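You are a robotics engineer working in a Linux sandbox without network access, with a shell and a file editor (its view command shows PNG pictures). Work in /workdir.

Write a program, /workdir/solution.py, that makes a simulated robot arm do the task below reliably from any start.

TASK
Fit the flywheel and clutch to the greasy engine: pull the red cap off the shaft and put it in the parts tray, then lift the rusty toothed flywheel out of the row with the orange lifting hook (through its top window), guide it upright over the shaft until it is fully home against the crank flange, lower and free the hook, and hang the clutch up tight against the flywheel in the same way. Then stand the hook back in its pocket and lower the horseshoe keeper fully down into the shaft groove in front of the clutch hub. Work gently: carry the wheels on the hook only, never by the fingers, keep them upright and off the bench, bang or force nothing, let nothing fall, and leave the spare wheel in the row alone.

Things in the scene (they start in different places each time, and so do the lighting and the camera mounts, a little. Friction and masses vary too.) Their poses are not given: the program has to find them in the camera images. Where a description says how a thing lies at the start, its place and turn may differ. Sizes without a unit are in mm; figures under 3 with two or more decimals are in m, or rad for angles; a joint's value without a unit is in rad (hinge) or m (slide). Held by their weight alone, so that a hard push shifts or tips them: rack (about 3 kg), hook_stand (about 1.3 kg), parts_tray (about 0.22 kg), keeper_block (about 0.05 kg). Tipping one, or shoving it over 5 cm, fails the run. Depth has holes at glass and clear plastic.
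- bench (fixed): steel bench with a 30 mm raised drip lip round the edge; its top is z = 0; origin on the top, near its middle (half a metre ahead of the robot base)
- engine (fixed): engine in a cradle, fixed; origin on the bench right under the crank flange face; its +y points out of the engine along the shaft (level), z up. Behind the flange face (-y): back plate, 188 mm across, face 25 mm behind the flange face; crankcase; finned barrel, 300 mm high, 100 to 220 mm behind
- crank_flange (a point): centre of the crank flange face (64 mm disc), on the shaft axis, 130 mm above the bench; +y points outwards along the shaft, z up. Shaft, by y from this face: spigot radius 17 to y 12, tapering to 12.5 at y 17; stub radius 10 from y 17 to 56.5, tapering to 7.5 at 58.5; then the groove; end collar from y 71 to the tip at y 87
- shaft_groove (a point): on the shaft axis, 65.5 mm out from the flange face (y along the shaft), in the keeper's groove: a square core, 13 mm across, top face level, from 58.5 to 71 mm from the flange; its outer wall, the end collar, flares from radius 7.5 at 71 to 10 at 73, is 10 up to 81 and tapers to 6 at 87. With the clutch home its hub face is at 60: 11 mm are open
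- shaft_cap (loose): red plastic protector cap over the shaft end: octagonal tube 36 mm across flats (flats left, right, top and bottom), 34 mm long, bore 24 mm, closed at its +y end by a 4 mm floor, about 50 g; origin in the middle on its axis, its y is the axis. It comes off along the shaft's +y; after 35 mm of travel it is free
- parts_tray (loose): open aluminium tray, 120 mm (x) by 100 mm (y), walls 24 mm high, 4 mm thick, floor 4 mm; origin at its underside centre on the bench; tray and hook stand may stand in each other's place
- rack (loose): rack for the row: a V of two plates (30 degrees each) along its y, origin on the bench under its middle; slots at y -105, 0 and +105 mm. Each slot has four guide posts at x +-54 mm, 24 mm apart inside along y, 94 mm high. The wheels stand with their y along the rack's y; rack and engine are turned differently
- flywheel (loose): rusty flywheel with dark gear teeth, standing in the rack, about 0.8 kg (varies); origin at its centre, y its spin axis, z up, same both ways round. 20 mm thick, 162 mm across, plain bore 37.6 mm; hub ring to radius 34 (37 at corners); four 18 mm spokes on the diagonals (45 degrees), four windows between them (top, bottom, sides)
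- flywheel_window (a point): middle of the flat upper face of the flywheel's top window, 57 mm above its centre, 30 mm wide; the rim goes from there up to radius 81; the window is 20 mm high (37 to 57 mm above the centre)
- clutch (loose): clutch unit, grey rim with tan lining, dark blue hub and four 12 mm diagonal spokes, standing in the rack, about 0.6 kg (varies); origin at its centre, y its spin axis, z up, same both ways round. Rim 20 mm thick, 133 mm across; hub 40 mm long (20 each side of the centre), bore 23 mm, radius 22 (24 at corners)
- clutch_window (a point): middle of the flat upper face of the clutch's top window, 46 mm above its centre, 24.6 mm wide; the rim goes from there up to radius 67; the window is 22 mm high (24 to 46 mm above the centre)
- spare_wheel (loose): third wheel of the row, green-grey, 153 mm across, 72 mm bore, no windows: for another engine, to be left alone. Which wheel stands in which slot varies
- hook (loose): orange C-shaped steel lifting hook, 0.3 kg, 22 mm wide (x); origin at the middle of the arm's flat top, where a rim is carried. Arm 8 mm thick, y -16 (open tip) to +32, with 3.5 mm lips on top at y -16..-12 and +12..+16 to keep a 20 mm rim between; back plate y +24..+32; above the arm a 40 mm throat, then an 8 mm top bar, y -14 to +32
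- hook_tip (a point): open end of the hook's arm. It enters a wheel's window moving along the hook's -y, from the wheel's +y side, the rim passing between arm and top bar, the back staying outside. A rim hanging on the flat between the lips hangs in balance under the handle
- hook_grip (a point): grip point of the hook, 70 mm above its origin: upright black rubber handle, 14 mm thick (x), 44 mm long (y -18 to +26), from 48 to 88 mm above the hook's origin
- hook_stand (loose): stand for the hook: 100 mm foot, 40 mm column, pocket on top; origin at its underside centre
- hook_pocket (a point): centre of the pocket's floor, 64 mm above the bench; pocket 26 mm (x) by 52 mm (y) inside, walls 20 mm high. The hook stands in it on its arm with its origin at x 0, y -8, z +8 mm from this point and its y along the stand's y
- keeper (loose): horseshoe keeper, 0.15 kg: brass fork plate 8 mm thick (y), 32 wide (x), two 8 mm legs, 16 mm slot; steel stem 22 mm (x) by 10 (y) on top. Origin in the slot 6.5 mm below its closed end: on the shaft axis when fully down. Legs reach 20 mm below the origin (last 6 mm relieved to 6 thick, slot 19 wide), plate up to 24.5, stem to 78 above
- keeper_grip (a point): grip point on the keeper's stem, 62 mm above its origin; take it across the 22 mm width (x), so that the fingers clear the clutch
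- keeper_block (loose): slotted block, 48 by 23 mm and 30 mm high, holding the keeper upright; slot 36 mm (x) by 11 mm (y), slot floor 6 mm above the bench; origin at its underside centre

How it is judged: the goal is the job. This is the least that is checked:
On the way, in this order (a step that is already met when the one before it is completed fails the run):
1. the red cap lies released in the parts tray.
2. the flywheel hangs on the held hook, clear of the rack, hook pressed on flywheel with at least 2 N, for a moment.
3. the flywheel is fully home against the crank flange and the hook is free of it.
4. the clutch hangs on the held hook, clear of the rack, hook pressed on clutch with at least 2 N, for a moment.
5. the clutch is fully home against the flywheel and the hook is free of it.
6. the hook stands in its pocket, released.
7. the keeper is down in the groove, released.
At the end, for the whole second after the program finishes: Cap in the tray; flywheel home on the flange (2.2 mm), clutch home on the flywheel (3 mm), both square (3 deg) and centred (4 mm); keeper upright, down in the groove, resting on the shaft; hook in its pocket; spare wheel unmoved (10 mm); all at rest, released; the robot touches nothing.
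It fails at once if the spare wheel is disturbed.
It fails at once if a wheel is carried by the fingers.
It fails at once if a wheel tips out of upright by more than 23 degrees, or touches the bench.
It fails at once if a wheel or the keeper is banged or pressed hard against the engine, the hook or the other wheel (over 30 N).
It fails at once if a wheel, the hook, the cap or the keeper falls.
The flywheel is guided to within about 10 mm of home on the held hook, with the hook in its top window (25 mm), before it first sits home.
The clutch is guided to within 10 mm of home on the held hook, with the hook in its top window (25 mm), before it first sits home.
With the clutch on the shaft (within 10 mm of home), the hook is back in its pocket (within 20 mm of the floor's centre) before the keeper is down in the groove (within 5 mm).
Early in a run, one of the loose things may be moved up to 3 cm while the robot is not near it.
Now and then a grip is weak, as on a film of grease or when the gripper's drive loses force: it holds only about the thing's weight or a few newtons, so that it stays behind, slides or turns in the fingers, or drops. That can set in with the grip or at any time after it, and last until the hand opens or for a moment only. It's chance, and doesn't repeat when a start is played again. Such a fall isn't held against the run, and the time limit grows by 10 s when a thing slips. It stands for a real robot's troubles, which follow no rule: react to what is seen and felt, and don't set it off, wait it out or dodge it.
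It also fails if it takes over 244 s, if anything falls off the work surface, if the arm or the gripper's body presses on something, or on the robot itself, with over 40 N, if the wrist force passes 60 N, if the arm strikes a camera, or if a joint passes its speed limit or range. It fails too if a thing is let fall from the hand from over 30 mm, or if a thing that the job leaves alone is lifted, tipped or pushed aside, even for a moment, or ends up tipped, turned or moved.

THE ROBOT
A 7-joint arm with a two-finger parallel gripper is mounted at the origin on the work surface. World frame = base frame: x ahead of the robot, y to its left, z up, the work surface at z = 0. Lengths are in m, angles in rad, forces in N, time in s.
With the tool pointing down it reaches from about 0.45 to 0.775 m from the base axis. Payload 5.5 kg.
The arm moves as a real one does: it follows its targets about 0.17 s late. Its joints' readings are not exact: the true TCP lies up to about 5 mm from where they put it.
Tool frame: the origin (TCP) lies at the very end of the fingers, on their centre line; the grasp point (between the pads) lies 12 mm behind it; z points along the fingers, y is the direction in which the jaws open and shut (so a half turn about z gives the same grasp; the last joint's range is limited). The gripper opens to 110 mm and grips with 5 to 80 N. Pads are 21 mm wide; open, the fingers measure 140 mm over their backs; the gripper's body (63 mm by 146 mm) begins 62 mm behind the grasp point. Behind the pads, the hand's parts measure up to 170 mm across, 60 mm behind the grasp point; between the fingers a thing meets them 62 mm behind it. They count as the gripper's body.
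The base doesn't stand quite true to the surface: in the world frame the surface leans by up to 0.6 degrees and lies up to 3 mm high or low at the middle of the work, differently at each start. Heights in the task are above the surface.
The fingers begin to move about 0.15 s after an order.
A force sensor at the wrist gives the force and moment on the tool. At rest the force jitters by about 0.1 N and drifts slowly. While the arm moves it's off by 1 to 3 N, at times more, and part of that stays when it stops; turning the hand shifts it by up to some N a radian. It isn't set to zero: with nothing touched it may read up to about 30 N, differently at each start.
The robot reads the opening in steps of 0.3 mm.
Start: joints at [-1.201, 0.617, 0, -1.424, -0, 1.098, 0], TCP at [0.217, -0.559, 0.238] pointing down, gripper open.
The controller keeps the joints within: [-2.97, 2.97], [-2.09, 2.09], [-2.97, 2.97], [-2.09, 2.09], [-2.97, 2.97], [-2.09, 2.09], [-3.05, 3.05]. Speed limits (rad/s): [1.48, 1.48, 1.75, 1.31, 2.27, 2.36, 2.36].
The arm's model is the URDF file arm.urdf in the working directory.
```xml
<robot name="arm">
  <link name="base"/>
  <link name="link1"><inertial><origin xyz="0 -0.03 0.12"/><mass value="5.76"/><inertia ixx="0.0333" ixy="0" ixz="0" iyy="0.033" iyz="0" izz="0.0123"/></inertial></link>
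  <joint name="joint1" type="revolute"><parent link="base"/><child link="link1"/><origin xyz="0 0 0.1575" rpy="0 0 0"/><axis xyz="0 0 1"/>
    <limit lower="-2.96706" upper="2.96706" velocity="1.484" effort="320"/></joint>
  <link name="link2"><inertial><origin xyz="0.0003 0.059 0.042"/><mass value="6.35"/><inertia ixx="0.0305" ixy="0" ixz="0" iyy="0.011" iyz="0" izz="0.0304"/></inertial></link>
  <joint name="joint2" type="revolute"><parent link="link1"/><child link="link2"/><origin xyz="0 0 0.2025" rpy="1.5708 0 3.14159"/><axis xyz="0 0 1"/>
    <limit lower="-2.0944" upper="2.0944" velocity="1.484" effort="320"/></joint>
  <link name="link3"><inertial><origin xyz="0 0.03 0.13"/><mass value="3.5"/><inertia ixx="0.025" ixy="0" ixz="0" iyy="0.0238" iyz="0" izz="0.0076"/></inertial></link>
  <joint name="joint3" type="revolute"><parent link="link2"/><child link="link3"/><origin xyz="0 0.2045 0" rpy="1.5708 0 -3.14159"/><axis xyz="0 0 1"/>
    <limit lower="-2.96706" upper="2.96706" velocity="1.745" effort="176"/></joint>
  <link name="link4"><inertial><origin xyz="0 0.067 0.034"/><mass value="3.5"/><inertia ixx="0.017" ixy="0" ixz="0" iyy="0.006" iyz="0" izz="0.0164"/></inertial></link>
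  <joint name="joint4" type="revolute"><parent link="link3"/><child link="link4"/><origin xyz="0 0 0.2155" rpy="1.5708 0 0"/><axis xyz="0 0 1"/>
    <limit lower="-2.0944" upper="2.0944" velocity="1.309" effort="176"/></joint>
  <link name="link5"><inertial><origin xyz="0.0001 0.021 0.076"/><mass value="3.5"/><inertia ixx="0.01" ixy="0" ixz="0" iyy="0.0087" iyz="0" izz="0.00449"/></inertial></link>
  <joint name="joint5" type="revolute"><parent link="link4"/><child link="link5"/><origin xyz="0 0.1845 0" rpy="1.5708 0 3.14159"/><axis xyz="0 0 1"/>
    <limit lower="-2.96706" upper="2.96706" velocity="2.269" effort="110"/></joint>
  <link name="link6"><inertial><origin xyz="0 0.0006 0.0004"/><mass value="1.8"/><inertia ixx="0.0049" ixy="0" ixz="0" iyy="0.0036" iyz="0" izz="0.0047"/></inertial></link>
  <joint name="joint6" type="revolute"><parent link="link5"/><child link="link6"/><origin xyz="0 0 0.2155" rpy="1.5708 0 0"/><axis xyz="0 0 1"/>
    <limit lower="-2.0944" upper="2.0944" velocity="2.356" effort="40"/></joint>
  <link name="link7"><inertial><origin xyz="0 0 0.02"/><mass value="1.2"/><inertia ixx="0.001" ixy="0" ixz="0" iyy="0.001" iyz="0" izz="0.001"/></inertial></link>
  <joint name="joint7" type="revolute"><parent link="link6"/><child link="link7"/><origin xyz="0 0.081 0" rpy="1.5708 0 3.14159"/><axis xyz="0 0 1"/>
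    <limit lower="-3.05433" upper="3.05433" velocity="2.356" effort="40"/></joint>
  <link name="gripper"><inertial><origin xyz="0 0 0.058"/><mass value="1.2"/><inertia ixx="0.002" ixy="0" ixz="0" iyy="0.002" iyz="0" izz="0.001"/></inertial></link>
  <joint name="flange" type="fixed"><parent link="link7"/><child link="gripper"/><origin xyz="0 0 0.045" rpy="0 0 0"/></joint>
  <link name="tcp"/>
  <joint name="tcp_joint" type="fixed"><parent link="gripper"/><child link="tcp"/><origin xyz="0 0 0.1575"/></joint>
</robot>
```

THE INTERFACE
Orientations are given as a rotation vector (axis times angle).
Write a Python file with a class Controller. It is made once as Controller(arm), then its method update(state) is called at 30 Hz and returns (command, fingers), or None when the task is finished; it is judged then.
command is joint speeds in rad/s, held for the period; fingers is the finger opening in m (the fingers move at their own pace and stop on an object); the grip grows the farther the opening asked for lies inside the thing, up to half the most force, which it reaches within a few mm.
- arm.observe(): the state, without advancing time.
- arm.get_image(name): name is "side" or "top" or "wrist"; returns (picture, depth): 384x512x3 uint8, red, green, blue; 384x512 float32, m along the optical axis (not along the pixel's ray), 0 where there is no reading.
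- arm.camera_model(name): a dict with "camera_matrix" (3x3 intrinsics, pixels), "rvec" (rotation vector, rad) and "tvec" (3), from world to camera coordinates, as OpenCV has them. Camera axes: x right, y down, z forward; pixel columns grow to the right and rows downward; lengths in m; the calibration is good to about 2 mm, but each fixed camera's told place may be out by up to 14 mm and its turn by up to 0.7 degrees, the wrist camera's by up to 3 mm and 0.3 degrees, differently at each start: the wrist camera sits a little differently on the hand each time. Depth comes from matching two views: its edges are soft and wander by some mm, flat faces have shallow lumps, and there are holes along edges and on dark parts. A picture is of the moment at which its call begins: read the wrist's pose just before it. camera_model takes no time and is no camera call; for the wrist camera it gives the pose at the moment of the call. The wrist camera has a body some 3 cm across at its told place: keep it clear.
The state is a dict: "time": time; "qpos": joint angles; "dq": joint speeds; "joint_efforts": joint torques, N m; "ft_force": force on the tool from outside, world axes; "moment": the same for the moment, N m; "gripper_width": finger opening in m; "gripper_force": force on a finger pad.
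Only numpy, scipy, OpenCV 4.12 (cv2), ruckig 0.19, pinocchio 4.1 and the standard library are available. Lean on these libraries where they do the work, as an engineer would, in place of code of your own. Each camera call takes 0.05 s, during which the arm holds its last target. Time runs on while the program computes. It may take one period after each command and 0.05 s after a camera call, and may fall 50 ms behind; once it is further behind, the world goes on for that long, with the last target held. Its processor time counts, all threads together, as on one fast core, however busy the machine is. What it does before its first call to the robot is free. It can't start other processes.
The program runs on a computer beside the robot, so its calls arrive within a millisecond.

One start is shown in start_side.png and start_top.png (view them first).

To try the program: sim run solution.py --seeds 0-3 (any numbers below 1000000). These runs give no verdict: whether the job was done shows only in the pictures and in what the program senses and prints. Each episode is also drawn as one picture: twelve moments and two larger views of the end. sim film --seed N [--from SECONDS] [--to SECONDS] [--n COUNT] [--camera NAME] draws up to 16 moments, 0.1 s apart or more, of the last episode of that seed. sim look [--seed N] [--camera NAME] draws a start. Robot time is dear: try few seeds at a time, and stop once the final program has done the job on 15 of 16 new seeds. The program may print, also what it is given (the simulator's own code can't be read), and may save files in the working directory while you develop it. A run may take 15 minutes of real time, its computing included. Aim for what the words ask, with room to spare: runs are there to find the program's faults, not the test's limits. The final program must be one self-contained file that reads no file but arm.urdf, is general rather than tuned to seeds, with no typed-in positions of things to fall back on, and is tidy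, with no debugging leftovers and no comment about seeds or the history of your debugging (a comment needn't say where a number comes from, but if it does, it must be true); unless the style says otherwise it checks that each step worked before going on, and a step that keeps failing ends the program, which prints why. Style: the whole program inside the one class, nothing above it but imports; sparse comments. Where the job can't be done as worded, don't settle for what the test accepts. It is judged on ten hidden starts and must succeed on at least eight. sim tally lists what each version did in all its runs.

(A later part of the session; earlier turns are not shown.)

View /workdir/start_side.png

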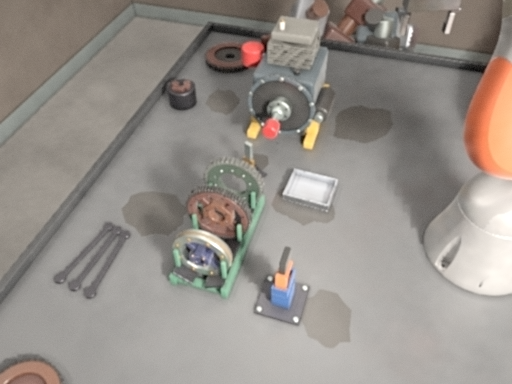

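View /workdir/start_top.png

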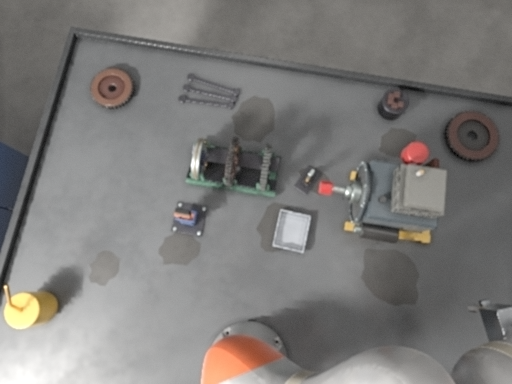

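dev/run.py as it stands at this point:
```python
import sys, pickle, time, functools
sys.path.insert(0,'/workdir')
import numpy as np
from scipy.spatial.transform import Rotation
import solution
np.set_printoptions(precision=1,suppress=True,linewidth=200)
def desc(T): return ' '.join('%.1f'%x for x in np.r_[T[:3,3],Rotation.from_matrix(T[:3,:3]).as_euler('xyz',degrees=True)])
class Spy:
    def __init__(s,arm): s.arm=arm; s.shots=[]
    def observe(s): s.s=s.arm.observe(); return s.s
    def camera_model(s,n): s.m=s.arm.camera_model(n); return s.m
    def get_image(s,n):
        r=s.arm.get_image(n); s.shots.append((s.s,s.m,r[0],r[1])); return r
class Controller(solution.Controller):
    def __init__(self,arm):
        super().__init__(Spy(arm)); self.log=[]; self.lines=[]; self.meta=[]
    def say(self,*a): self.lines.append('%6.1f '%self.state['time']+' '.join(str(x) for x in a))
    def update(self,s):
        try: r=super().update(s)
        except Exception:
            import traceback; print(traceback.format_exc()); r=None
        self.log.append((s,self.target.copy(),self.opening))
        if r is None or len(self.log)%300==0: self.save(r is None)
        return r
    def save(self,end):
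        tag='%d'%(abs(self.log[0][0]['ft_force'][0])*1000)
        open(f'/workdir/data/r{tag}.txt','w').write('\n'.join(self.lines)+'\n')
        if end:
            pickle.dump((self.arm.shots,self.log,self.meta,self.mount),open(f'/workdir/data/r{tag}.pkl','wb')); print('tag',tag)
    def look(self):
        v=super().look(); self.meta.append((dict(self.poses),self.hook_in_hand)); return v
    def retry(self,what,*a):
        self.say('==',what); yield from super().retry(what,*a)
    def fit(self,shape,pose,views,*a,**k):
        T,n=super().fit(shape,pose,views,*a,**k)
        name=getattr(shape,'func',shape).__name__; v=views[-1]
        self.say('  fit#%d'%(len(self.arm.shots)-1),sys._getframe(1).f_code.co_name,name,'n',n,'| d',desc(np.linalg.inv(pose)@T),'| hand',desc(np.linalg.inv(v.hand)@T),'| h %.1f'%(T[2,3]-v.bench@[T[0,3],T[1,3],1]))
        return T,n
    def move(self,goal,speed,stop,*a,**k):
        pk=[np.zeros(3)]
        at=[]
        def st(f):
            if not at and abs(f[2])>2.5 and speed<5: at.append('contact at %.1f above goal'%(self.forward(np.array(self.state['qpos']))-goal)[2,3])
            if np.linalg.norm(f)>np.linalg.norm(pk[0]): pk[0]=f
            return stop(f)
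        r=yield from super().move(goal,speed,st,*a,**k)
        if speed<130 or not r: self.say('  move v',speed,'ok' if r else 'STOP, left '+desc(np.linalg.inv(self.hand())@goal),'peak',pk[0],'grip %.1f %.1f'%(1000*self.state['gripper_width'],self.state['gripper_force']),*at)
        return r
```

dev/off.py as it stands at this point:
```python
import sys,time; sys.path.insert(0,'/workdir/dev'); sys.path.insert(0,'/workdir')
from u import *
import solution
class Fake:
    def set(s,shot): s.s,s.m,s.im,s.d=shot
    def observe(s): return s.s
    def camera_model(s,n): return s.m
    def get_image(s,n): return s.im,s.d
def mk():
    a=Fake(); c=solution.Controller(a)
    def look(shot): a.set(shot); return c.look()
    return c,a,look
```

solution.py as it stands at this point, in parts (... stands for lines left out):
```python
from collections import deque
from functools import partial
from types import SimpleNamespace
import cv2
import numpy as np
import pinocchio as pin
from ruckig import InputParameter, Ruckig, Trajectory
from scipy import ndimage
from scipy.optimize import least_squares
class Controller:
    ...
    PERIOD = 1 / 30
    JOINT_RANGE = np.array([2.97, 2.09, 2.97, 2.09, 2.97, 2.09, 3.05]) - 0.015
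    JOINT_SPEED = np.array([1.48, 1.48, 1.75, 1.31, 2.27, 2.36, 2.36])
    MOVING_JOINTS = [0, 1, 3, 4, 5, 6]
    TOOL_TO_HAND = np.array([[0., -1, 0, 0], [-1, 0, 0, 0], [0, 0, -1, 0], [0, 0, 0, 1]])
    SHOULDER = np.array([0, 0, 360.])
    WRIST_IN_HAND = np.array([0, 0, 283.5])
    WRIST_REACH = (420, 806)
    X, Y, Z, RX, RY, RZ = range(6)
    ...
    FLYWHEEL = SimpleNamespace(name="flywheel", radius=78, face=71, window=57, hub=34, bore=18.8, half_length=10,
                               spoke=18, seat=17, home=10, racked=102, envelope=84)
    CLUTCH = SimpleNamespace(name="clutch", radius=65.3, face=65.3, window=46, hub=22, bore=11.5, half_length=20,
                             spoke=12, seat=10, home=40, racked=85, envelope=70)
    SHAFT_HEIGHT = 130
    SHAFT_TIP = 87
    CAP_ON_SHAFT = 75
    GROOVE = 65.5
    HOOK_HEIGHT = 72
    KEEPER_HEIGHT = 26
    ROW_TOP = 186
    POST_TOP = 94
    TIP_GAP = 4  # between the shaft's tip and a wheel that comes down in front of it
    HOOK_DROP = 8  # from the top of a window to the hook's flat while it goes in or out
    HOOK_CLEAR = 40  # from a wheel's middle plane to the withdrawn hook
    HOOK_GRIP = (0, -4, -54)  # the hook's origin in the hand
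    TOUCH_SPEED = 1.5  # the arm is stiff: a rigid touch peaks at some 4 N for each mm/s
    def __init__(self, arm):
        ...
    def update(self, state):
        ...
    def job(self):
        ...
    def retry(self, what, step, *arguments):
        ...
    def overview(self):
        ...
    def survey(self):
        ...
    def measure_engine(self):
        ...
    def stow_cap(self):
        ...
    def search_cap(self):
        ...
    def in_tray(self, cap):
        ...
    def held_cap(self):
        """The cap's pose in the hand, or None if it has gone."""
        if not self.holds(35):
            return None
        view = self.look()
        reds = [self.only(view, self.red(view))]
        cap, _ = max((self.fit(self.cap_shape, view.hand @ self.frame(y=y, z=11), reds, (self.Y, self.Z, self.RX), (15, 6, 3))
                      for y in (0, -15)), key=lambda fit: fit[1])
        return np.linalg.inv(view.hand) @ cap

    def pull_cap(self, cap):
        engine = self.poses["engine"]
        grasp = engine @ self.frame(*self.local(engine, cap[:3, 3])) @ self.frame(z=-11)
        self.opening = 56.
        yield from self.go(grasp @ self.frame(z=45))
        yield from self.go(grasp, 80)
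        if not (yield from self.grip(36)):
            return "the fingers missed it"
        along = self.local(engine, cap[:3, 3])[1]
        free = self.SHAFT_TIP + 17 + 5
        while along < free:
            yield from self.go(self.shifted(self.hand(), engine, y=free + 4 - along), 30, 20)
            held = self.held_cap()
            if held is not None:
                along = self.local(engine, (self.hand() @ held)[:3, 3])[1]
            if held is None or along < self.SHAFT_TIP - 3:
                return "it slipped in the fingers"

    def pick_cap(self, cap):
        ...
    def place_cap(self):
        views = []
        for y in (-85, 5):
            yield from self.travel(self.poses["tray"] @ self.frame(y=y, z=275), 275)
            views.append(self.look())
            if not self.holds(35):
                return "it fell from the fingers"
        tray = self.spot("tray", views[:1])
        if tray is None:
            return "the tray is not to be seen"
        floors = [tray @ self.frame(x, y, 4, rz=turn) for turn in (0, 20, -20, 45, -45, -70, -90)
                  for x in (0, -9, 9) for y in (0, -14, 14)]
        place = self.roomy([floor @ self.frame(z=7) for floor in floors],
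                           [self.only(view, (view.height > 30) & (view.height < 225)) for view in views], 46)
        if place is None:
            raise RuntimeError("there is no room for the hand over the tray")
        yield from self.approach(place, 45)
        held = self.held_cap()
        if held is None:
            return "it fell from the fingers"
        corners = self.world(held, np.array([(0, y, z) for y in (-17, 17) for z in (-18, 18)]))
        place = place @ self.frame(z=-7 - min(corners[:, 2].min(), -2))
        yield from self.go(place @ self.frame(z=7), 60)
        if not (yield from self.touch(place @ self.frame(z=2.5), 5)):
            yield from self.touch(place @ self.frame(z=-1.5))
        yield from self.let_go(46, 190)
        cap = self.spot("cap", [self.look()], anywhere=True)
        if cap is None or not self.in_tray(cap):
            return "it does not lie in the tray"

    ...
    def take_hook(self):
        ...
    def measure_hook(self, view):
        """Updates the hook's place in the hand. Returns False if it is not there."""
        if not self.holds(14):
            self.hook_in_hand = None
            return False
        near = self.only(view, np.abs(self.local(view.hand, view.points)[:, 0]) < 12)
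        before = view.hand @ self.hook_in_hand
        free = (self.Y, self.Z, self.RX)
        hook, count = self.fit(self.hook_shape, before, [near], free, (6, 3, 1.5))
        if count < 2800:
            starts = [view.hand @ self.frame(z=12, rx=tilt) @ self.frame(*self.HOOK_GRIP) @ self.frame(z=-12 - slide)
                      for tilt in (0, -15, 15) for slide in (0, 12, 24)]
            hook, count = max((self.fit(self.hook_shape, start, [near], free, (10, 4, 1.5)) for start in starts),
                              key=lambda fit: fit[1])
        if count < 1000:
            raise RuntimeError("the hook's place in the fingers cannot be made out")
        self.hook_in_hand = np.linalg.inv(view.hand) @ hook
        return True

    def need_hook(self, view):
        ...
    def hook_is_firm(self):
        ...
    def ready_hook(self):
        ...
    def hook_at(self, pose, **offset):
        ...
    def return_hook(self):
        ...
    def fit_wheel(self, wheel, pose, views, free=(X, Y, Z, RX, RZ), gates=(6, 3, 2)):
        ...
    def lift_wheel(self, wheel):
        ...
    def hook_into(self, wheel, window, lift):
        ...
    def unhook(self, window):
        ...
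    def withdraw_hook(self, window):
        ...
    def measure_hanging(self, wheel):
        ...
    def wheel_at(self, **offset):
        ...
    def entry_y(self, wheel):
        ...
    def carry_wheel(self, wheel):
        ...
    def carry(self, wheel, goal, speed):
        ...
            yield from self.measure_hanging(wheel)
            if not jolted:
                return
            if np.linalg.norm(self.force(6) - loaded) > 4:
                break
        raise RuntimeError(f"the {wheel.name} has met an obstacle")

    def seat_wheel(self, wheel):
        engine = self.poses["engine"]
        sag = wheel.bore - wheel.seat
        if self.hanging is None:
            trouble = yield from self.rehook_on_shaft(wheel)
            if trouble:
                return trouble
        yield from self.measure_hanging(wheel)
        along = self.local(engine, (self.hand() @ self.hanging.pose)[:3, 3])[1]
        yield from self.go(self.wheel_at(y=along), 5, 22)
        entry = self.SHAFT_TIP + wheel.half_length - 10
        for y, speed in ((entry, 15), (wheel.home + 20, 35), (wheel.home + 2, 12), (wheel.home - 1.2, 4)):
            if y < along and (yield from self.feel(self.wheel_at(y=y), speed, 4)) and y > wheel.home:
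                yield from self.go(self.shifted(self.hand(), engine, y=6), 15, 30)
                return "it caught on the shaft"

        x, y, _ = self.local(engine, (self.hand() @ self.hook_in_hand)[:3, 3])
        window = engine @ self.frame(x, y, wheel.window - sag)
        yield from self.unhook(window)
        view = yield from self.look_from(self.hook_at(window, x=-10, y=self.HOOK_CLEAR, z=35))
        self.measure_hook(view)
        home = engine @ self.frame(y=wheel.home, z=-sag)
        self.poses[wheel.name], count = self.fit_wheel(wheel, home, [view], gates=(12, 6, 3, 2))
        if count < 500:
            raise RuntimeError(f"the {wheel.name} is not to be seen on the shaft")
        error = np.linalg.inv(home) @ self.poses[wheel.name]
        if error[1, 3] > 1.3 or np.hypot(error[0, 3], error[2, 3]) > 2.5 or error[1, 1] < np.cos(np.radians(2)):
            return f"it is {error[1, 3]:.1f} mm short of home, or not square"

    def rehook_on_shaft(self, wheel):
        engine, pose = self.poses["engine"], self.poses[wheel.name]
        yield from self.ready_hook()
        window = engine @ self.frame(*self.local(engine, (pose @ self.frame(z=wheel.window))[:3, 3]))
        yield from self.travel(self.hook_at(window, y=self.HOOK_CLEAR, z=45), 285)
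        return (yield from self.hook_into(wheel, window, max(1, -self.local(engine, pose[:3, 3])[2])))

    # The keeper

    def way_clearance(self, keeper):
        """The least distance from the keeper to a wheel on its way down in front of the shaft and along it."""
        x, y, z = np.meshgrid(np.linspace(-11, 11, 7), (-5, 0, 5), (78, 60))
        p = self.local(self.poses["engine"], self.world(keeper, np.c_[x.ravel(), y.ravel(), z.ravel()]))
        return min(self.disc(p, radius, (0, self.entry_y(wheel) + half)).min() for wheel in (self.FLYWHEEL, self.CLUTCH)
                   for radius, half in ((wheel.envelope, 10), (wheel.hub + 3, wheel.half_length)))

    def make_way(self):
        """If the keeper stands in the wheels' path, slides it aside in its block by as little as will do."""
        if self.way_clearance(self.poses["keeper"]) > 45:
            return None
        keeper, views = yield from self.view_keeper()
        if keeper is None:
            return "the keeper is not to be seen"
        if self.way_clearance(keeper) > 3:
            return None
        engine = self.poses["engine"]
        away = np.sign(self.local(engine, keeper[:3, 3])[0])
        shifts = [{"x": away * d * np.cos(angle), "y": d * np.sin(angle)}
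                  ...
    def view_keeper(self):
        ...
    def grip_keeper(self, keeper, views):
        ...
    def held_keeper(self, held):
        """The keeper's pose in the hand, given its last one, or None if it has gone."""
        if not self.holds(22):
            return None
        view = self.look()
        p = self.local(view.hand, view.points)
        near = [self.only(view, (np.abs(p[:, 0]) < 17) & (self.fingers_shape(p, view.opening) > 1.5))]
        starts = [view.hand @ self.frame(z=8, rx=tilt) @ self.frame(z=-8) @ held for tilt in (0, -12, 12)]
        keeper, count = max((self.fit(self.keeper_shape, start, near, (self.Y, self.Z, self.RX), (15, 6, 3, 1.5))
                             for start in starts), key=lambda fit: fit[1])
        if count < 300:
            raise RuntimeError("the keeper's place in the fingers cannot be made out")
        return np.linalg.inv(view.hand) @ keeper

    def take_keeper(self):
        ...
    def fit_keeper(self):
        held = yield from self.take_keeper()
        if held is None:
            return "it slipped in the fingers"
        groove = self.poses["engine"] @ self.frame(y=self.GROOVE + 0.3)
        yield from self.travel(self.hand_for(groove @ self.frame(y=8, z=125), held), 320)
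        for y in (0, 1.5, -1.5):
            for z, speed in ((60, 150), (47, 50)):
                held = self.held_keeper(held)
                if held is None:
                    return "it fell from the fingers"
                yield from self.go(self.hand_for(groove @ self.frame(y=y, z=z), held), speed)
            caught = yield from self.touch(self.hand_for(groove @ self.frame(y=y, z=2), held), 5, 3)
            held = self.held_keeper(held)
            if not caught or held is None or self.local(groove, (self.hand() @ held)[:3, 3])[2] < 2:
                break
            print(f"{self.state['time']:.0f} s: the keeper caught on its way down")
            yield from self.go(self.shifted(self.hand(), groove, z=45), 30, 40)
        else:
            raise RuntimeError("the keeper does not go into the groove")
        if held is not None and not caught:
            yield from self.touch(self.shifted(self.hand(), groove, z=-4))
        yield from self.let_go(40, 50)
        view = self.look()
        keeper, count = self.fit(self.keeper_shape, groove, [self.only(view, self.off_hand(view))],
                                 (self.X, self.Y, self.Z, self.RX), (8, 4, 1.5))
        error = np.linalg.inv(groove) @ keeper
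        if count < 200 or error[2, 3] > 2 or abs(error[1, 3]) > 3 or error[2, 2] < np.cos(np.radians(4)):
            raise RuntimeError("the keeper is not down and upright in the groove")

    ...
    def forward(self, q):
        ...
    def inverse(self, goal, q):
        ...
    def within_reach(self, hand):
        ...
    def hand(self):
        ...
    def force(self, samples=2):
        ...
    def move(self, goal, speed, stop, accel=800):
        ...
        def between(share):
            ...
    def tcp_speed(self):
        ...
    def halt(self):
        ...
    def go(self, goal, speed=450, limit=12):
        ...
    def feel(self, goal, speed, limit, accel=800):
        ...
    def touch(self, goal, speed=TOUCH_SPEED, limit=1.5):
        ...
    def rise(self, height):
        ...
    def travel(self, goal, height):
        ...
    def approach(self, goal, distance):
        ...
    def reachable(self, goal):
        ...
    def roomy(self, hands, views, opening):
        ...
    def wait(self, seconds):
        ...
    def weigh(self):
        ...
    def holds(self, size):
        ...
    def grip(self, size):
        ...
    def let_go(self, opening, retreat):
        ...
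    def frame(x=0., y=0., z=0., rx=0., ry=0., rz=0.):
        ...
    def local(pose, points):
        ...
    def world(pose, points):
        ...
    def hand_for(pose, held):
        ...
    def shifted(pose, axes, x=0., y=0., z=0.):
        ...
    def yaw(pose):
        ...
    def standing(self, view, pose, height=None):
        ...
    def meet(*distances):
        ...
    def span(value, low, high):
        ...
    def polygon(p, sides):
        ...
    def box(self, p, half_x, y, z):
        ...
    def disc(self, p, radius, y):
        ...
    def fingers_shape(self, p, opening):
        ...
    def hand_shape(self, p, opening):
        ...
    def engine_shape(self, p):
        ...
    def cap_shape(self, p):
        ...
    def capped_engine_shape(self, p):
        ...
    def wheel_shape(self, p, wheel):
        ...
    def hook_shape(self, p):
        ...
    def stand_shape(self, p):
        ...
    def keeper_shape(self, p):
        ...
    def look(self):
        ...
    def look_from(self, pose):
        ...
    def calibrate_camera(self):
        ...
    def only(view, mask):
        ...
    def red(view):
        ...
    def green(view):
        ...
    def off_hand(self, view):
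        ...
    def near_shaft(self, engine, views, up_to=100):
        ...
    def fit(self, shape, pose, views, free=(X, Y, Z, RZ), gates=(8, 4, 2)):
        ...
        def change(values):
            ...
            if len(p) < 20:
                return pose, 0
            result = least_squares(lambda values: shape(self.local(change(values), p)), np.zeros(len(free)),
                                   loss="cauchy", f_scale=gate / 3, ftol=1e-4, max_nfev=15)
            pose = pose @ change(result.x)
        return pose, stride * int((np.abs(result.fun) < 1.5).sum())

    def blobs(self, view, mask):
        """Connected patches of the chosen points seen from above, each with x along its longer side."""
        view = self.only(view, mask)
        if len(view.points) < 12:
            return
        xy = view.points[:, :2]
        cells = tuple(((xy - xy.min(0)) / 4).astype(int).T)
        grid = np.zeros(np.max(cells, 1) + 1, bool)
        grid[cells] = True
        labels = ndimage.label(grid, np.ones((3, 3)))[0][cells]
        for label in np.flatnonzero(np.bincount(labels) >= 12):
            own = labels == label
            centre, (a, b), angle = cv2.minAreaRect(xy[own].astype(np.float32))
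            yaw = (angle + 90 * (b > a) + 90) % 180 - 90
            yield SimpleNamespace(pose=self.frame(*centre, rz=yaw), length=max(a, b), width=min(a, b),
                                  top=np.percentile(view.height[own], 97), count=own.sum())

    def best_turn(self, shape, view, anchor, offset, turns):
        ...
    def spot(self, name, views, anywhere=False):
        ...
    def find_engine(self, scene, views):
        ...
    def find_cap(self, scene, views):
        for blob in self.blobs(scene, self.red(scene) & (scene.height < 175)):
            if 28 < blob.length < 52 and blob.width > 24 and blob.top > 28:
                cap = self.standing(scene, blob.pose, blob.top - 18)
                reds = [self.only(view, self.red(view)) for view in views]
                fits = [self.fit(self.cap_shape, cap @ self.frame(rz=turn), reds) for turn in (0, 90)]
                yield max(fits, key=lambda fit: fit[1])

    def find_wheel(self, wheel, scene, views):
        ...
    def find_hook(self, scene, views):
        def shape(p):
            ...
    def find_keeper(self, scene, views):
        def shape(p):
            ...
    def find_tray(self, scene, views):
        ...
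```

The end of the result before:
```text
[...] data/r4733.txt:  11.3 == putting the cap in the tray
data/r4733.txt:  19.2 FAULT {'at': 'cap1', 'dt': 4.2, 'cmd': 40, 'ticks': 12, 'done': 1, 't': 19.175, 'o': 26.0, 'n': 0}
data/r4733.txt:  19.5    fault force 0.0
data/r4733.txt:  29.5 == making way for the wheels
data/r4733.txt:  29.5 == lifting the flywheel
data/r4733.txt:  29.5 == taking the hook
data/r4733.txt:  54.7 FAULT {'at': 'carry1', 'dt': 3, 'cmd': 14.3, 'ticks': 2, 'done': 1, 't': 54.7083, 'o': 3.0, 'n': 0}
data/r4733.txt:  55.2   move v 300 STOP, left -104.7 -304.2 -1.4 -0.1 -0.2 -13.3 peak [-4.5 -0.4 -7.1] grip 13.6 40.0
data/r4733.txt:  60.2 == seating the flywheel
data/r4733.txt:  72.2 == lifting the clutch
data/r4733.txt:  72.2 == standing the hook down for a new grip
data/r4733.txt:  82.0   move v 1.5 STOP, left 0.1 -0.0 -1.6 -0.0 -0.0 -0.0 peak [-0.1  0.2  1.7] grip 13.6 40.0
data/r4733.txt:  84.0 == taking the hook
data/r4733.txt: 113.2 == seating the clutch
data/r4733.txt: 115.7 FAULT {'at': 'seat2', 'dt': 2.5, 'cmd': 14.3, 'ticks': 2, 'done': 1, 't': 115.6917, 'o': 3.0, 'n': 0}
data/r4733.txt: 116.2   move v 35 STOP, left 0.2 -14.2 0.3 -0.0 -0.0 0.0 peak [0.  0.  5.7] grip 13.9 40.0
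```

```bash
cd /workdir; sed -n '/cap in the tray/,/making way/p' data/r7989.txt | cut -c1-190; echo; sed -n '/cap in the tray/,/making way/p' data/r4733.txt | cut -c1-190; grep -A8 "FAULT.*carry" data/r4733.txt;  tail -22 data/r4733.txt; sim film --seed 3 --from 14 --to 60 --n 16; sim film --seed 7 --from 114.5 --to 118.5 --n 8 --camera wrist
```

```text
  11.3 == putting the cap in the tray
  11.8   fit#6 find_cap cap_shape n 970 | d 1.5 1.3 -0.8 0.0 0.0 4.5 | hand -26.0 30.3 -60.7 -0.0 0.2 91.9 | h 128.2
  11.8   fit#6 find_cap cap_shape n 2133 | d 0.1 -0.7 -0.8 0.0 0.0 1.0 | hand -24.8 29.4 -60.8 0.2 0.1 178.3 | h 128.2
  14.0   move v 80 ok peak [-0.1 -0.3 -1.2] grip 56.0 0.0
  15.0 FAULT {'at': 'cap1', 'dt': 0, 'cmd': 37, 'hide': 1, 'done': 1, 't': 15.0, 'o': 26.0, 'n': 0}
  15.3    fault force 0.0
  15.6    fault force 0.0
  16.0    fault force 0.0
  16.3    fault force 0.0
  16.6    fault force 0.0
  16.7   move v 30 ok peak [ 1.  -0.5 -0.1] grip 37.1 40.0
  16.7   fit#7 <genexpr> cap_shape n 0 | d 0.0 -0.6 27.0 1.0 0.0 -0.0 | hand 0.0 -0.6 38.0 1.0 0.0 -0.0 | h 155.2
  16.7   fit#7 <genexpr> cap_shape n 0 | d 0.0 7.6 18.7 26.0 0.0 0.0 | hand 0.0 -7.4 29.7 26.0 0.0 0.0 | h 146.9
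  23.9   fit#10 <genexpr> cap_shape n 0 | d 0.0 0.0 0.0 -0.0 0.0 0.0 | hand 0.0 0.0 11.0 -0.0 0.0 0.0 | h 67.0
  23.9   fit#10 <genexpr> cap_shape n 0 | d 0.0 0.0 0.0 -0.0 0.0 0.0 | hand 0.0 -15.0 11.0 -0.0 0.0 0.0 | h 67.1
  25.1   move v 60 ok peak [ 0.8 -0.8  0.1] grip 37.1 40.0
  26.3   move v 5 ok peak [-0.  -0.6  0.3] grip 37.1 40.0
  29.2   move v 1.5 ok peak [-0.2 -0.7 -0.1] grip 37.1 40.0
  38.5   fit#15 find_cap cap_shape n 257 | d -2.3 2.9 -0.4 0.0 0.0 2.8 | hand 17.0 -505.3 -253.0 0.8 0.2 -85.5 | h 129.9
  38.5   fit#15 find_cap cap_shape n 441 | d -0.3 2.2 -0.5 0.0 0.0 -3.6 | hand 13.8 -505.5 -253.2 0.3 -0.8 -1.8 | h 129.7
  41.7   fit#16 find_cap cap_shape n 339 | d -1.7 3.6 -1.1 0.0 0.0 -0.7 | hand 4.8 25.3 -203.2 0.9 0.1 -89.9 | h 128.1
  41.7   fit#16 find_cap cap_shape n 604 | d -0.6 0.6 -1.4 0.0 0.0 1.6 | hand 0.5 24.1 -203.6 0.0 -0.9 2.4 | h 127.9
  44.3   move v 80 ok peak [-0.3 -0.3  1.2] grip 56.0 0.0
  47.0   move v 30 ok peak [ 0.  -0.3 -0.9] grip 35.7 40.0
  47.0   fit#17 <genexpr> cap_shape n 5294 | d -0.0 1.4 0.3 0.0 0.0 -0.0 | hand -0.0 1.4 11.3 0.0 0.0 -0.0 | h 128.2
  47.0   fit#17 <genexpr> cap_shape n 5296 | d -0.0 16.4 0.3 -0.0 0.0 0.0 | hand -0.0 1.4 11.3 -0.0 0.0 0.0 | h 128.2
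  54.1   fit#20 <genexpr> cap_shape n 5166 | d 0.0 1.3 0.3 0.3 0.0 -0.0 | hand 0.0 1.3 11.3 0.3 0.0 -0.0 | h 67.5
  54.1   fit#20 <genexpr> cap_shape n 5170 | d -0.0 16.3 0.4 0.2 0.0 0.0 | hand 0.0 1.3 11.4 0.2 0.0 0.0 | h 67.5
  55.3   move v 60 ok peak [0.4 0.3 1. ] grip 35.7 40.0
  56.4   move v 5 ok peak [-0.3  0.   0.6] grip 35.7 40.0
  58.4   move v 1.5 STOP, left 0.0 0.0 -1.7 0.0 -0.0 0.0 peak [-0.6 -0.4  4.2] grip 35.7 40.0 contact at 1.7 above goal
  60.7   fit#21 find_cap cap_shape n 790 | d -0.4 -1.1 -0.9 0.0 0.0 -1.2 | hand 0.1 0.5 -178.5 0.1 0.0 -0.7 | h 22.1
  60.7   fit#21 find_cap cap_shape n 445 | d -0.8 -1.6 -0.8 0.0 0.0 -0.7 | hand 2.0 0.8 -178.4 0.0 -0.1 89.8 | h 22.2
  60.7 == making way for the wheels

  11.3 == putting the cap in the tray
  11.8   fit#6 find_cap cap_shape n 882 | d 2.5 3.3 -0.8 0.0 0.0 1.5 | hand -29.2 30.9 -60.8 -0.1 0.2 91.9 | h 128.1
  11.8   fit#6 find_cap cap_shape n 2120 | d -0.6 -1.4 -1.2 0.0 0.0 0.1 | hand -25.2 29.8 -61.1 0.2 0.1 -179.6 | h 127.7
  14.0   move v 80 ok peak [-0.5 -0.6 -1.2] grip 56.0 0.0
  16.6   move v 30 ok peak [-0.3 -0.8  0.9] grip 35.7 40.0
  16.6   fit#7 <genexpr> cap_shape n 5068 | d 0.0 0.5 0.2 0.0 0.0 0.0 | hand 0.0 0.5 11.2 0.0 0.0 0.0 | h 127.9
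  16.6   fit#7 <genexpr> cap_shape n 5066 | d -0.0 15.5 0.2 0.0 0.0 -0.0 | hand -0.0 0.5 11.2 0.0 0.0 -0.0 | h 127.9
  19.2 FAULT {'at': 'cap1', 'dt': 4.2, 'cmd': 40, 'ticks': 12, 'done': 1, 't': 19.175, 'o': 26.0, 'n': 0}
  19.5    fault force 0.0
  26.9   fit#12 find_cap cap_shape n 435 | d -0.9 2.3 -0.4 -0.0 0.0 -0.1 | hand -144.7 -67.6 -354.6 -0.7 -0.5 88.2 | h 22.0
  26.9   fit#12 find_cap cap_shape n 693 | d 1.4 1.7 -0.8 0.0 0.0 1.4 | hand -143.8 -68.4 -354.9 -0.5 0.7 179.7 | h 21.7
  29.5   fit#13 find_cap cap_shape n 386 | d -0.9 -1.2 -1.2 0.0 0.0 -2.9 | hand -0.4 23.3 -304.9 0.5 -0.7 -1.5 | h 21.8
  29.5   fit#13 find_cap cap_shape n 204 | d 2.0 -1.5 -1.0 0.0 0.0 -1.4 | hand 2.0 26.5 -304.7 -0.7 -0.5 90.0 | h 22.0
  29.5 == making way for the wheels
  54.7 FAULT {'at': 'carry1', 'dt': 3, 'cmd': 14.3, 'ticks': 2, 'done': 1, 't': 54.7083, 'o': 3.0, 'n': 0}
  55.2   move v 300 STOP, left -104.7 -304.2 -1.4 -0.1 -0.2 -13.3 peak [-4.5 -0.4 -7.1] grip 13.6 40.0
  55.4   fit#22 measure_hook hook_shape n 1284 | d -0.0 1.1 2.4 0.9 0.0 0.0 | hand -0.0 -2.9 -51.6 0.8 0.0 0.0 | h 342.8
  55.4   fit#22 <genexpr> hook_shape n 1252 | d -0.0 1.1 4.1 0.8 0.0 -0.0 | hand -0.0 -2.9 -49.9 0.8 0.0 -0.0 | h 344.5
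  55.4   fit#22 <genexpr> hook_shape n 3282 | d -0.0 1.2 -3.2 0.6 0.0 0.0 | hand 0.0 -2.8 -69.2 0.6 0.0 0.0 | h 325.1
  55.4   fit#22 <genexpr> hook_shape n 3312 | d 0.0 1.2 8.7 0.6 0.0 0.0 | hand 0.0 -2.8 -69.3 0.6 0.0 0.0 | h 325.1
  55.4   fit#22 <genexpr> hook_shape n 874 | d -0.0 6.9 8.5 7.7 0.0 0.0 | hand -0.0 -12.1 -44.3 -7.3 0.0 0.0 | h 350.1
  55.4   fit#22 <genexpr> hook_shape n 3124 | d 0.0 22.4 -1.2 15.6 0.0 0.0 | hand 0.0 -2.7 -69.3 0.6 0.0 -0.0 | h 325.1
  55.4   fit#22 <genexpr> hook_shape n 2934 | d 0.0 22.3 10.8 15.5 0.0 0.0 | hand 0.0 -2.8 -69.3 0.5 0.0 -0.0 | h 325.1
 111.2   fit#40 fit_wheel wheel_shape n 3386 | d -0.0 0.0 -0.0 0.0 0.0 0.1 | hand -0.0 -4.2 -99.9 -0.2 0.0 0.1 | h 267.3
 113.2   fit#41 measure_hook hook_shape n 3862 | d 0.0 0.1 -0.1 0.1 0.0 0.0 | hand 0.0 -4.0 -54.0 -0.1 0.0 -0.0 | h 175.2
 113.2   fit#41 fit_wheel wheel_shape n 3464 | d 0.0 -0.1 0.0 -0.0 0.0 0.2 | hand 0.0 -4.1 -100.0 -0.1 0.0 0.2 | h 129.2
 113.2 == seating the clutch
 113.4   fit#42 measure_hook hook_shape n 3866 | d -0.0 -0.1 0.1 -0.1 0.0 0.0 | hand 0.0 -4.1 -54.0 -0.2 0.0 -0.0 | h 175.3
 113.4   fit#42 fit_wheel wheel_shape n 3488 | d -0.0 -0.0 -0.0 0.0 0.0 0.2 | hand -0.0 -4.2 -100.0 -0.2 0.0 0.2 | h 129.2
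 113.7   move v 5 ok peak [-0.   0.2  0. ] grip 13.9 40.0
 115.0   move v 15 ok peak [-0.4 -0.2 -0.8] grip 13.9 40.0
 115.7 FAULT {'at': 'seat2', 'dt': 2.5, 'cmd': 14.3, 'ticks': 2, 'done': 1, 't': 115.6917, 'o': 3.0, 'n': 0}
 116.2   move v 35 STOP, left 0.2 -14.2 0.3 -0.0 -0.0 0.0 peak [0.  0.  5.7] grip 13.9 40.0
 116.9   move v 15 ok peak [-0.2 -0.4  0.6] grip 13.9 40.0
 117.0   fit#43 measure_hook hook_shape n 1276 | d -0.0 0.1 0.7 0.1 0.0 0.0 | hand 0.0 -4.0 -53.3 -0.1 0.0 -0.0 | h 176.0
 117.0   fit#43 <genexpr> hook_shape n 1208 | d -0.0 -0.0 5.9 -0.0 0.0 0.0 | hand -0.0 -4.0 -48.1 -0.0 0.0 0.0 | h 181.1
 117.0   fit#43 <genexpr> hook_shape n 3298 | d 0.0 0.0 -1.6 -0.2 0.0 -0.0 | hand 0.0 -4.0 -67.6 -0.2 0.0 -0.0 | h 161.6
 117.0   fit#43 <genexpr> hook_shape n 3322 | d 0.0 0.0 10.4 -0.2 0.0 0.0 | hand 0.0 -4.0 -67.6 -0.2 0.0 0.0 | h 161.6
 117.0   fit#43 <genexpr> hook_shape n 798 | d -0.0 4.4 15.4 7.6 0.0 0.0 | hand 0.0 -12.7 -37.0 -7.4 0.0 0.0 | h 192.2
 117.0   fit#43 <genexpr> hook_shape n 3162 | d 0.0 20.5 0.0 14.5 0.0 0.0 | hand 0.0 -4.3 -67.6 -0.5 0.0 -0.0 | h 161.7
 117.0   fit#43 <genexpr> hook_shape n 2794 | d 0.0 20.5 12.0 14.5 0.0 0.0 | hand 0.0 -4.3 -67.6 -0.5 0.0 -0.0 | h 161.6
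 117.0   fit#43 <genexpr> hook_shape n 798 | d 0.0 -7.5 5.6 -6.8 0.0 -0.0 | hand 0.0 4.5 -49.4 8.2 0.0 0.0 | h 179.9
 117.0   fit#43 <genexpr> hook_shape n 3288 | d 0.0 -20.5 2.1 -15.2 0.0 0.0 | hand 0.0 -4.0 -67.6 -0.2 0.0 0.0 | h 161.6
 117.0   fit#43 <genexpr> hook_shape n 3318 | d 0.0 -20.4 14.1 -15.2 0.0 0.0 | hand 0.0 -4.0 -67.6 -0.2 0.0 0.0 | h 161.6
 117.0   fit#43 fit_wheel wheel_shape n 774 | d -0.3 -4.9 0.0 0.0 0.0 0.0 | hand -0.3 -9.1 -113.6 -0.2 0.0 0.0 | h 115.6
picture: /workdir/pics/part_0_3.png
picture: /workdir/pics/part_1_7.png
```

View /workdir/pics/part_1_7.png

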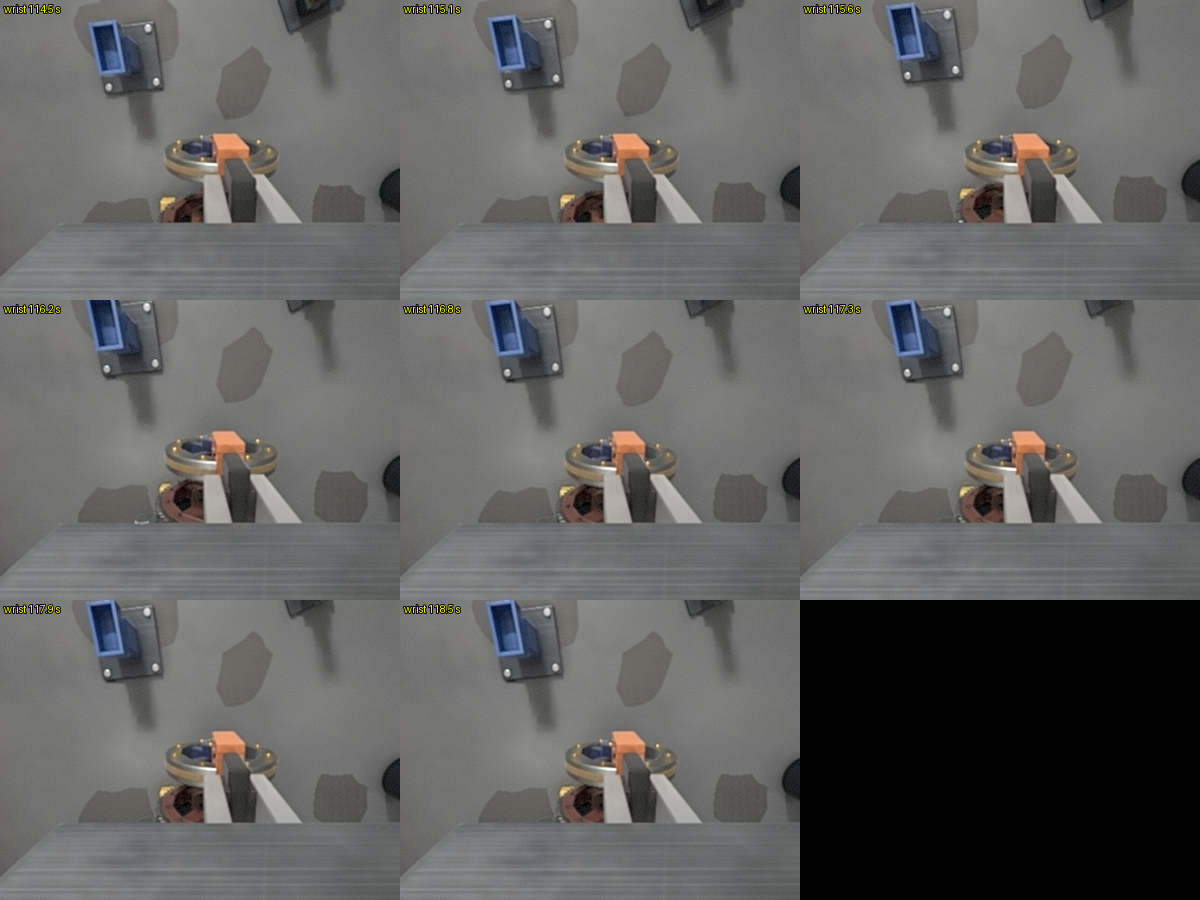

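```bash
cd /workdir; python3 - <<'E'
s=open('solution.py').read()
def rep(a,b):
    global s
    assert s.count(a)==1,(s.count(a),a)
    s=s.replace(a,b)
def sec(a,b,new):
    global s
    i=s.index(a); j=s.index(b,i); s=s[:i]+new+s[j:]
sec('        cap, _ = max((self.fit(self.cap_shape','    def pull_cap','''        starts = [view.hand @ self.frame(y=y, z=11) for y in (0, -15)]
        cap, count = self.best_fit(self.cap_shape, starts, reds, (self.Y, self.Z, self.RX), (15, 6, 3))
        return np.linalg.inv(view.hand) @ cap if count > 200 else None

''')
rep('''        if held is None:
            return "it fell from the fingers"
        corners''','''        if held is None:
            yield from self.let_go(46, 190)
            return "it fell from the fingers"
        corners''')
rep('''            hook, count = max((self.fit(self.hook_shape, start, [near], free, (10, 4, 1.5)) for start in starts),
                              key=lambda fit: fit[1])
''','''            hook, count = self.best_fit(self.hook_shape, starts, [near], free, (10, 4, 1.5))
''')
rep('''        keeper, count = max((self.fit(self.keeper_shape, start, near, (self.Y, self.Z, self.RX), (15, 6, 3, 1.5))
                             for start in starts), key=lambda fit: fit[1])
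''','''        keeper, count = self.best_fit(self.keeper_shape, starts, near, (self.Y, self.Z, self.RX), (15, 6, 3, 1.5))
''')
rep('''        starts = [view.hand @ self.frame(z=8, rx=tilt) @ self.frame(z=-8) @ held for tilt in (0, -12, 12)]
''','''        starts = [view.hand @ self.frame(z=8, rx=tilt) @ self.frame(z=-8) @ held @ self.frame(z=-slide)
                  for tilt in (0, -12, 12) for slide in (0, 12)]
''')
rep('''                fits = [self.fit(self.cap_shape, cap @ self.frame(rz=turn), reds) for turn in (0, 90)]
                yield max(fits, key=lambda fit: fit[1])
''','''                yield self.best_fit(self.cap_shape, [cap, cap @ self.frame(rz=90)], reds)
''')
rep('''    def blobs(self''','''    def best_fit(self, shape, starts, *arguments):
        return max((self.fit(shape, start, *arguments) for start in starts), key=lambda fit: fit[1])

    def blobs(self''')
sec('    def seat_wheel(','    def rehook_on_shaft','''    def seat_wheel(self, wheel):
        engine = self.poses["engine"]
        home = engine @ self.frame(y=wheel.home, z=wheel.seat - wheel.bore)
        if self.hanging is None:
            trouble = yield from self.rehook_on_shaft(wheel)
            if trouble:
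                return trouble
        yield from self.measure_hanging(wheel)
        carried = self.hook_in_hand
        arrived = yield from self.slide_wheel(wheel)
        view = self.look()
        self.need_hook(view)
        if (carried - self.hook_in_hand)[2, 3] > 2:
            # The hook has sunk in the fingers, so the wheel rests on the shaft.
            along = self.local(engine, (self.hand() @ self.hanging.pose)[:3, 3])[1]
            resting = engine @ self.frame(y=along + 3, z=10 - wheel.bore)
            resting, _ = self.fit_wheel(wheel, resting, [view], (self.X, self.Y, self.Z, self.RZ), (10, 5, 2))
            window = self.window_on_shaft(wheel, resting)
            self.hanging = None
            yield from self.withdraw_hook(window)
        elif arrived:
            x, y, _ = self.local(home, (self.hand() @ self.hook_in_hand)[:3, 3])
            resting, window = home, home @ self.frame(x, y, wheel.window)
            yield from self.unhook(window)
        else:
            yield from self.go(self.shifted(self.hand(), engine, y=6), 15, 30)
            return "it caught on the shaft"

        view = yield from self.look_from(self.hook_at(window, x=-10, y=self.HOOK_CLEAR, z=35))
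        self.measure_hook(view)
        self.poses[wheel.name], count = self.fit_wheel(wheel, resting, [view], gates=(12, 6, 3, 2))
        if count < 500:
            raise RuntimeError(f"the {wheel.name} is not to be seen on the shaft")
        error = np.linalg.inv(home) @ self.poses[wheel.name]
        if error[1, 3] > 1.5 or np.hypot(error[0, 3], error[2, 3]) > 3 or error[1, 1] < np.cos(np.radians(2)):
            return f"it is not home and square, with a gap of {error[1, 3]:.1f} mm"

    def slide_wheel(self, wheel):
        """Guides the hanging wheel along the shaft and lightly against its seat. Returns False if it catches before."""
        along = self.local(self.poses["engine"], (self.hand() @ self.hanging.pose)[:3, 3])[1]
        yield from self.go(self.wheel_at(y=along), 5, 22)
        for y, speed in ((self.entry_y(wheel) - 14, 15), (wheel.home + 20, 35), (wheel.home + 2, 12)):
            if y < along and (yield from self.feel(self.wheel_at(y=y), speed, 4)):
                return False
        yield from self.feel(self.wheel_at(y=wheel.home - 1.5), 4, 4)
        return True

    def window_on_shaft(self, wheel, pose):
        engine = self.poses["engine"]
        return engine @ self.frame(*self.local(engine, (pose @ self.frame(z=wheel.window))[:3, 3]))

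''')
rep('''        window = engine @ self.frame(*self.local(engine, (pose @ self.frame(z=wheel.window))[:3, 3]))
        yield from self.travel''','''        window = self.window_on_shaft(wheel, pose)
        yield from self.travel''')
open('solution.py','w').write(s)
s=open('dev/run.py').read()
rep("pickle.dump((self.arm.shots,","pickle.dump(([(a,b,c[:300],d[:300].astype(np.float16)) for a,b,c,d in self.arm.shots],")
rep("sys._getframe(1).f_code.co_name","next(n for n in (sys._getframe(i).f_code.co_name for i in range(1,5)) if n not in ('<genexpr>','best_fit'))")
open('dev/run.py','w').write(s)
E
sed -i 's/s.s,s.m,s.im,s.d=shot/s.s,s.m,s.im,s.d=shot; s.d=s.d.astype(np.float32)/' dev/off.py
cat > dev/faults.json <<'E'
{"315":[{"at":"cap1","dt":2.6,"cmd":40,"ticks":12},{"at":"hook1","dt":8,"cmd":13.9,"hide":1}],
 "4733":[{"at":"seat1","dt":2.5,"cmd":14.3,"ticks":2},{"at":"keeper1","dt":12,"cmd":22.5,"ticks":4}]}
E
sim run dev/fault.py --seeds 7-8 | grep -v printed;  grep -E "FAULT|fault|==|STOP" data/r315.txt data/r4733.txt | cut -c1-160
```

```text
seed 7: ran (179.46 s, 1.02 s of it while the program computed)
  peaks (forces smoothed over 0.04 s; joint_speed as a share of its limit): {'wrist_N': 11.0, 'joint_speed': 0.66}
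    67 s, seating the flywheel: it is not home and square, with a gap of 49.0 mm
    Job done.
    tag 4733
seed 8: ran (181.03 s, 0.77 s of it while the program computed)
  peaks (forces smoothed over 0.04 s; joint_speed as a share of its limit): {'wrist_N': 12.87, 'joint_speed': 0.63}
    19 s, putting the cap in the tray: it fell from the fingers
    54 s, lifting the flywheel: the hook slipped in the fingers
    Job done.
    tag 315
seed 7 drawn, picture: /workdir/pics/film_48_7.png
seed 8 drawn, picture: /workdir/pics/film_48_8.png
2 run
data/r315.txt:   0.0 == surveying the bench
data/r315.txt:   6.8 == measuring the engine
data/r315.txt:  11.0 == putting the cap in the tray
data/r315.txt:  17.3 FAULT {'at': 'cap1', 'dt': 2.6, 'cmd': 40, 'ticks': 12, 'done': 1, 't': 17.2917, 'o': 26.0, 'n': 0}
data/r315.txt:  17.6    fault force 0.0
data/r315.txt:  27.9 == making way for the wheels
data/r315.txt:  27.9 == lifting the flywheel
data/r315.txt:  27.9 == taking the hook
data/r315.txt:  43.2 FAULT {'at': 'hook1', 'dt': 8, 'cmd': 13.9, 'hide': 1, 'done': 1, 't': 43.1583, 'o': 3.0, 'n': 0}
data/r315.txt:  43.5    fault force 3.4
data/r315.txt:  43.8    fault force 3.4
data/r315.txt:  44.2    fault force 3.4
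data/r315.txt:  44.5    fault force 3.4
data/r315.txt:  44.8    fault force 3.4
data/r315.txt:  54.3 == standing the hook down for a new grip
data/r315.txt:  64.0   move v 1.5 STOP, left 0.1 0.1 -2.0 0.0 -0.0 0.0 peak [-0.1 -0.4  1.6] grip 13.9 40.0
data/r315.txt:  66.0 == taking the hook
data/r315.txt:  94.1 == seating the flywheel
data/r315.txt: 106.2 == lifting the clutch
data/r315.txt: 125.2 == seating the clutch
data/r315.txt: 136.5 == standing the hook in its pocket
data/r315.txt: 147.0   move v 1.5 STOP, left 0.1 0.1 -1.9 0.0 -0.0 0.0 peak [-0.2 -0.5  3.1] grip 13.9 39.9 contact at 1.9 above goal
data/r315.txt: 149.0 == fitting the keeper
data/r315.txt: 177.6   move v 1.5 STOP, left 0.0 0.4 -2.3 -0.0 -0.0 -0.0 peak [-0.7  0.1  2.3] grip 21.6 40.0
data/r4733.txt:   0.0 == surveying the bench
data/r4733.txt:   6.8 == measuring the engine
data/r4733.txt:  11.3 == putting the cap in the tray
data/r4733.txt:  27.8   move v 1.5 STOP, left 0.0 -0.0 -1.5 -0.0 -0.0 -0.0 peak [-0.2  0.2  2. ] grip 35.7 40.0
data/r4733.txt:  30.1 == making way for the wheels
data/r4733.txt:  30.1 == lifting the flywheel
data/r4733.txt:  30.1 == taking the hook
data/r4733.txt:  60.2 == seating the flywheel
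data/r4733.txt:  62.7 FAULT {'at': 'seat1', 'dt': 2.5, 'cmd': 14.3, 'ticks': 2, 'done': 1, 't': 62.7167, 'o': 3.0, 'n': 0}
data/r4733.txt:  63.2   move v 35 STOP, left 0.0 -33.1 0.3 -0.0 -0.0 0.0 peak [-0.4 -0.3  5.8] grip 13.6 40.0
data/r4733.txt:  67.0 == standing the hook down for a new grip
data/r4733.txt:  76.6   move v 1.5 STOP, left 0.1 -0.0 -1.7 -0.0 -0.0 -0.0 peak [0.  0.1 2.4] grip 13.6 40.0
data/r4733.txt:  78.6 == taking the hook
data/r4733.txt: 109.4 == lifting the clutch
data/r4733.txt: 129.3 == seating the clutch
data/r4733.txt: 140.7 == standing the hook in its pocket
data/r4733.txt: 151.3   move v 1.5 STOP, left 0.1 -0.0 -1.7 -0.0 -0.0 -0.0 peak [-0.4 -0.1  2.4] grip 13.9 40.0
data/r4733.txt: 153.3 == fitting the keeper
data/r4733.txt: 175.2 FAULT {'at': 'keeper1', 'dt': 12, 'cmd': 22.5, 'ticks': 4, 'done': 1, 't': 175.25, 'o': 11.5, 'n': 0}
data/r4733.txt: 175.9   move v 5 STOP, left 0.0 0.1 -22.4 -0.0 -0.0 0.0 peak [-0.4  0.1  3.1] grip 20.8 40.0
```

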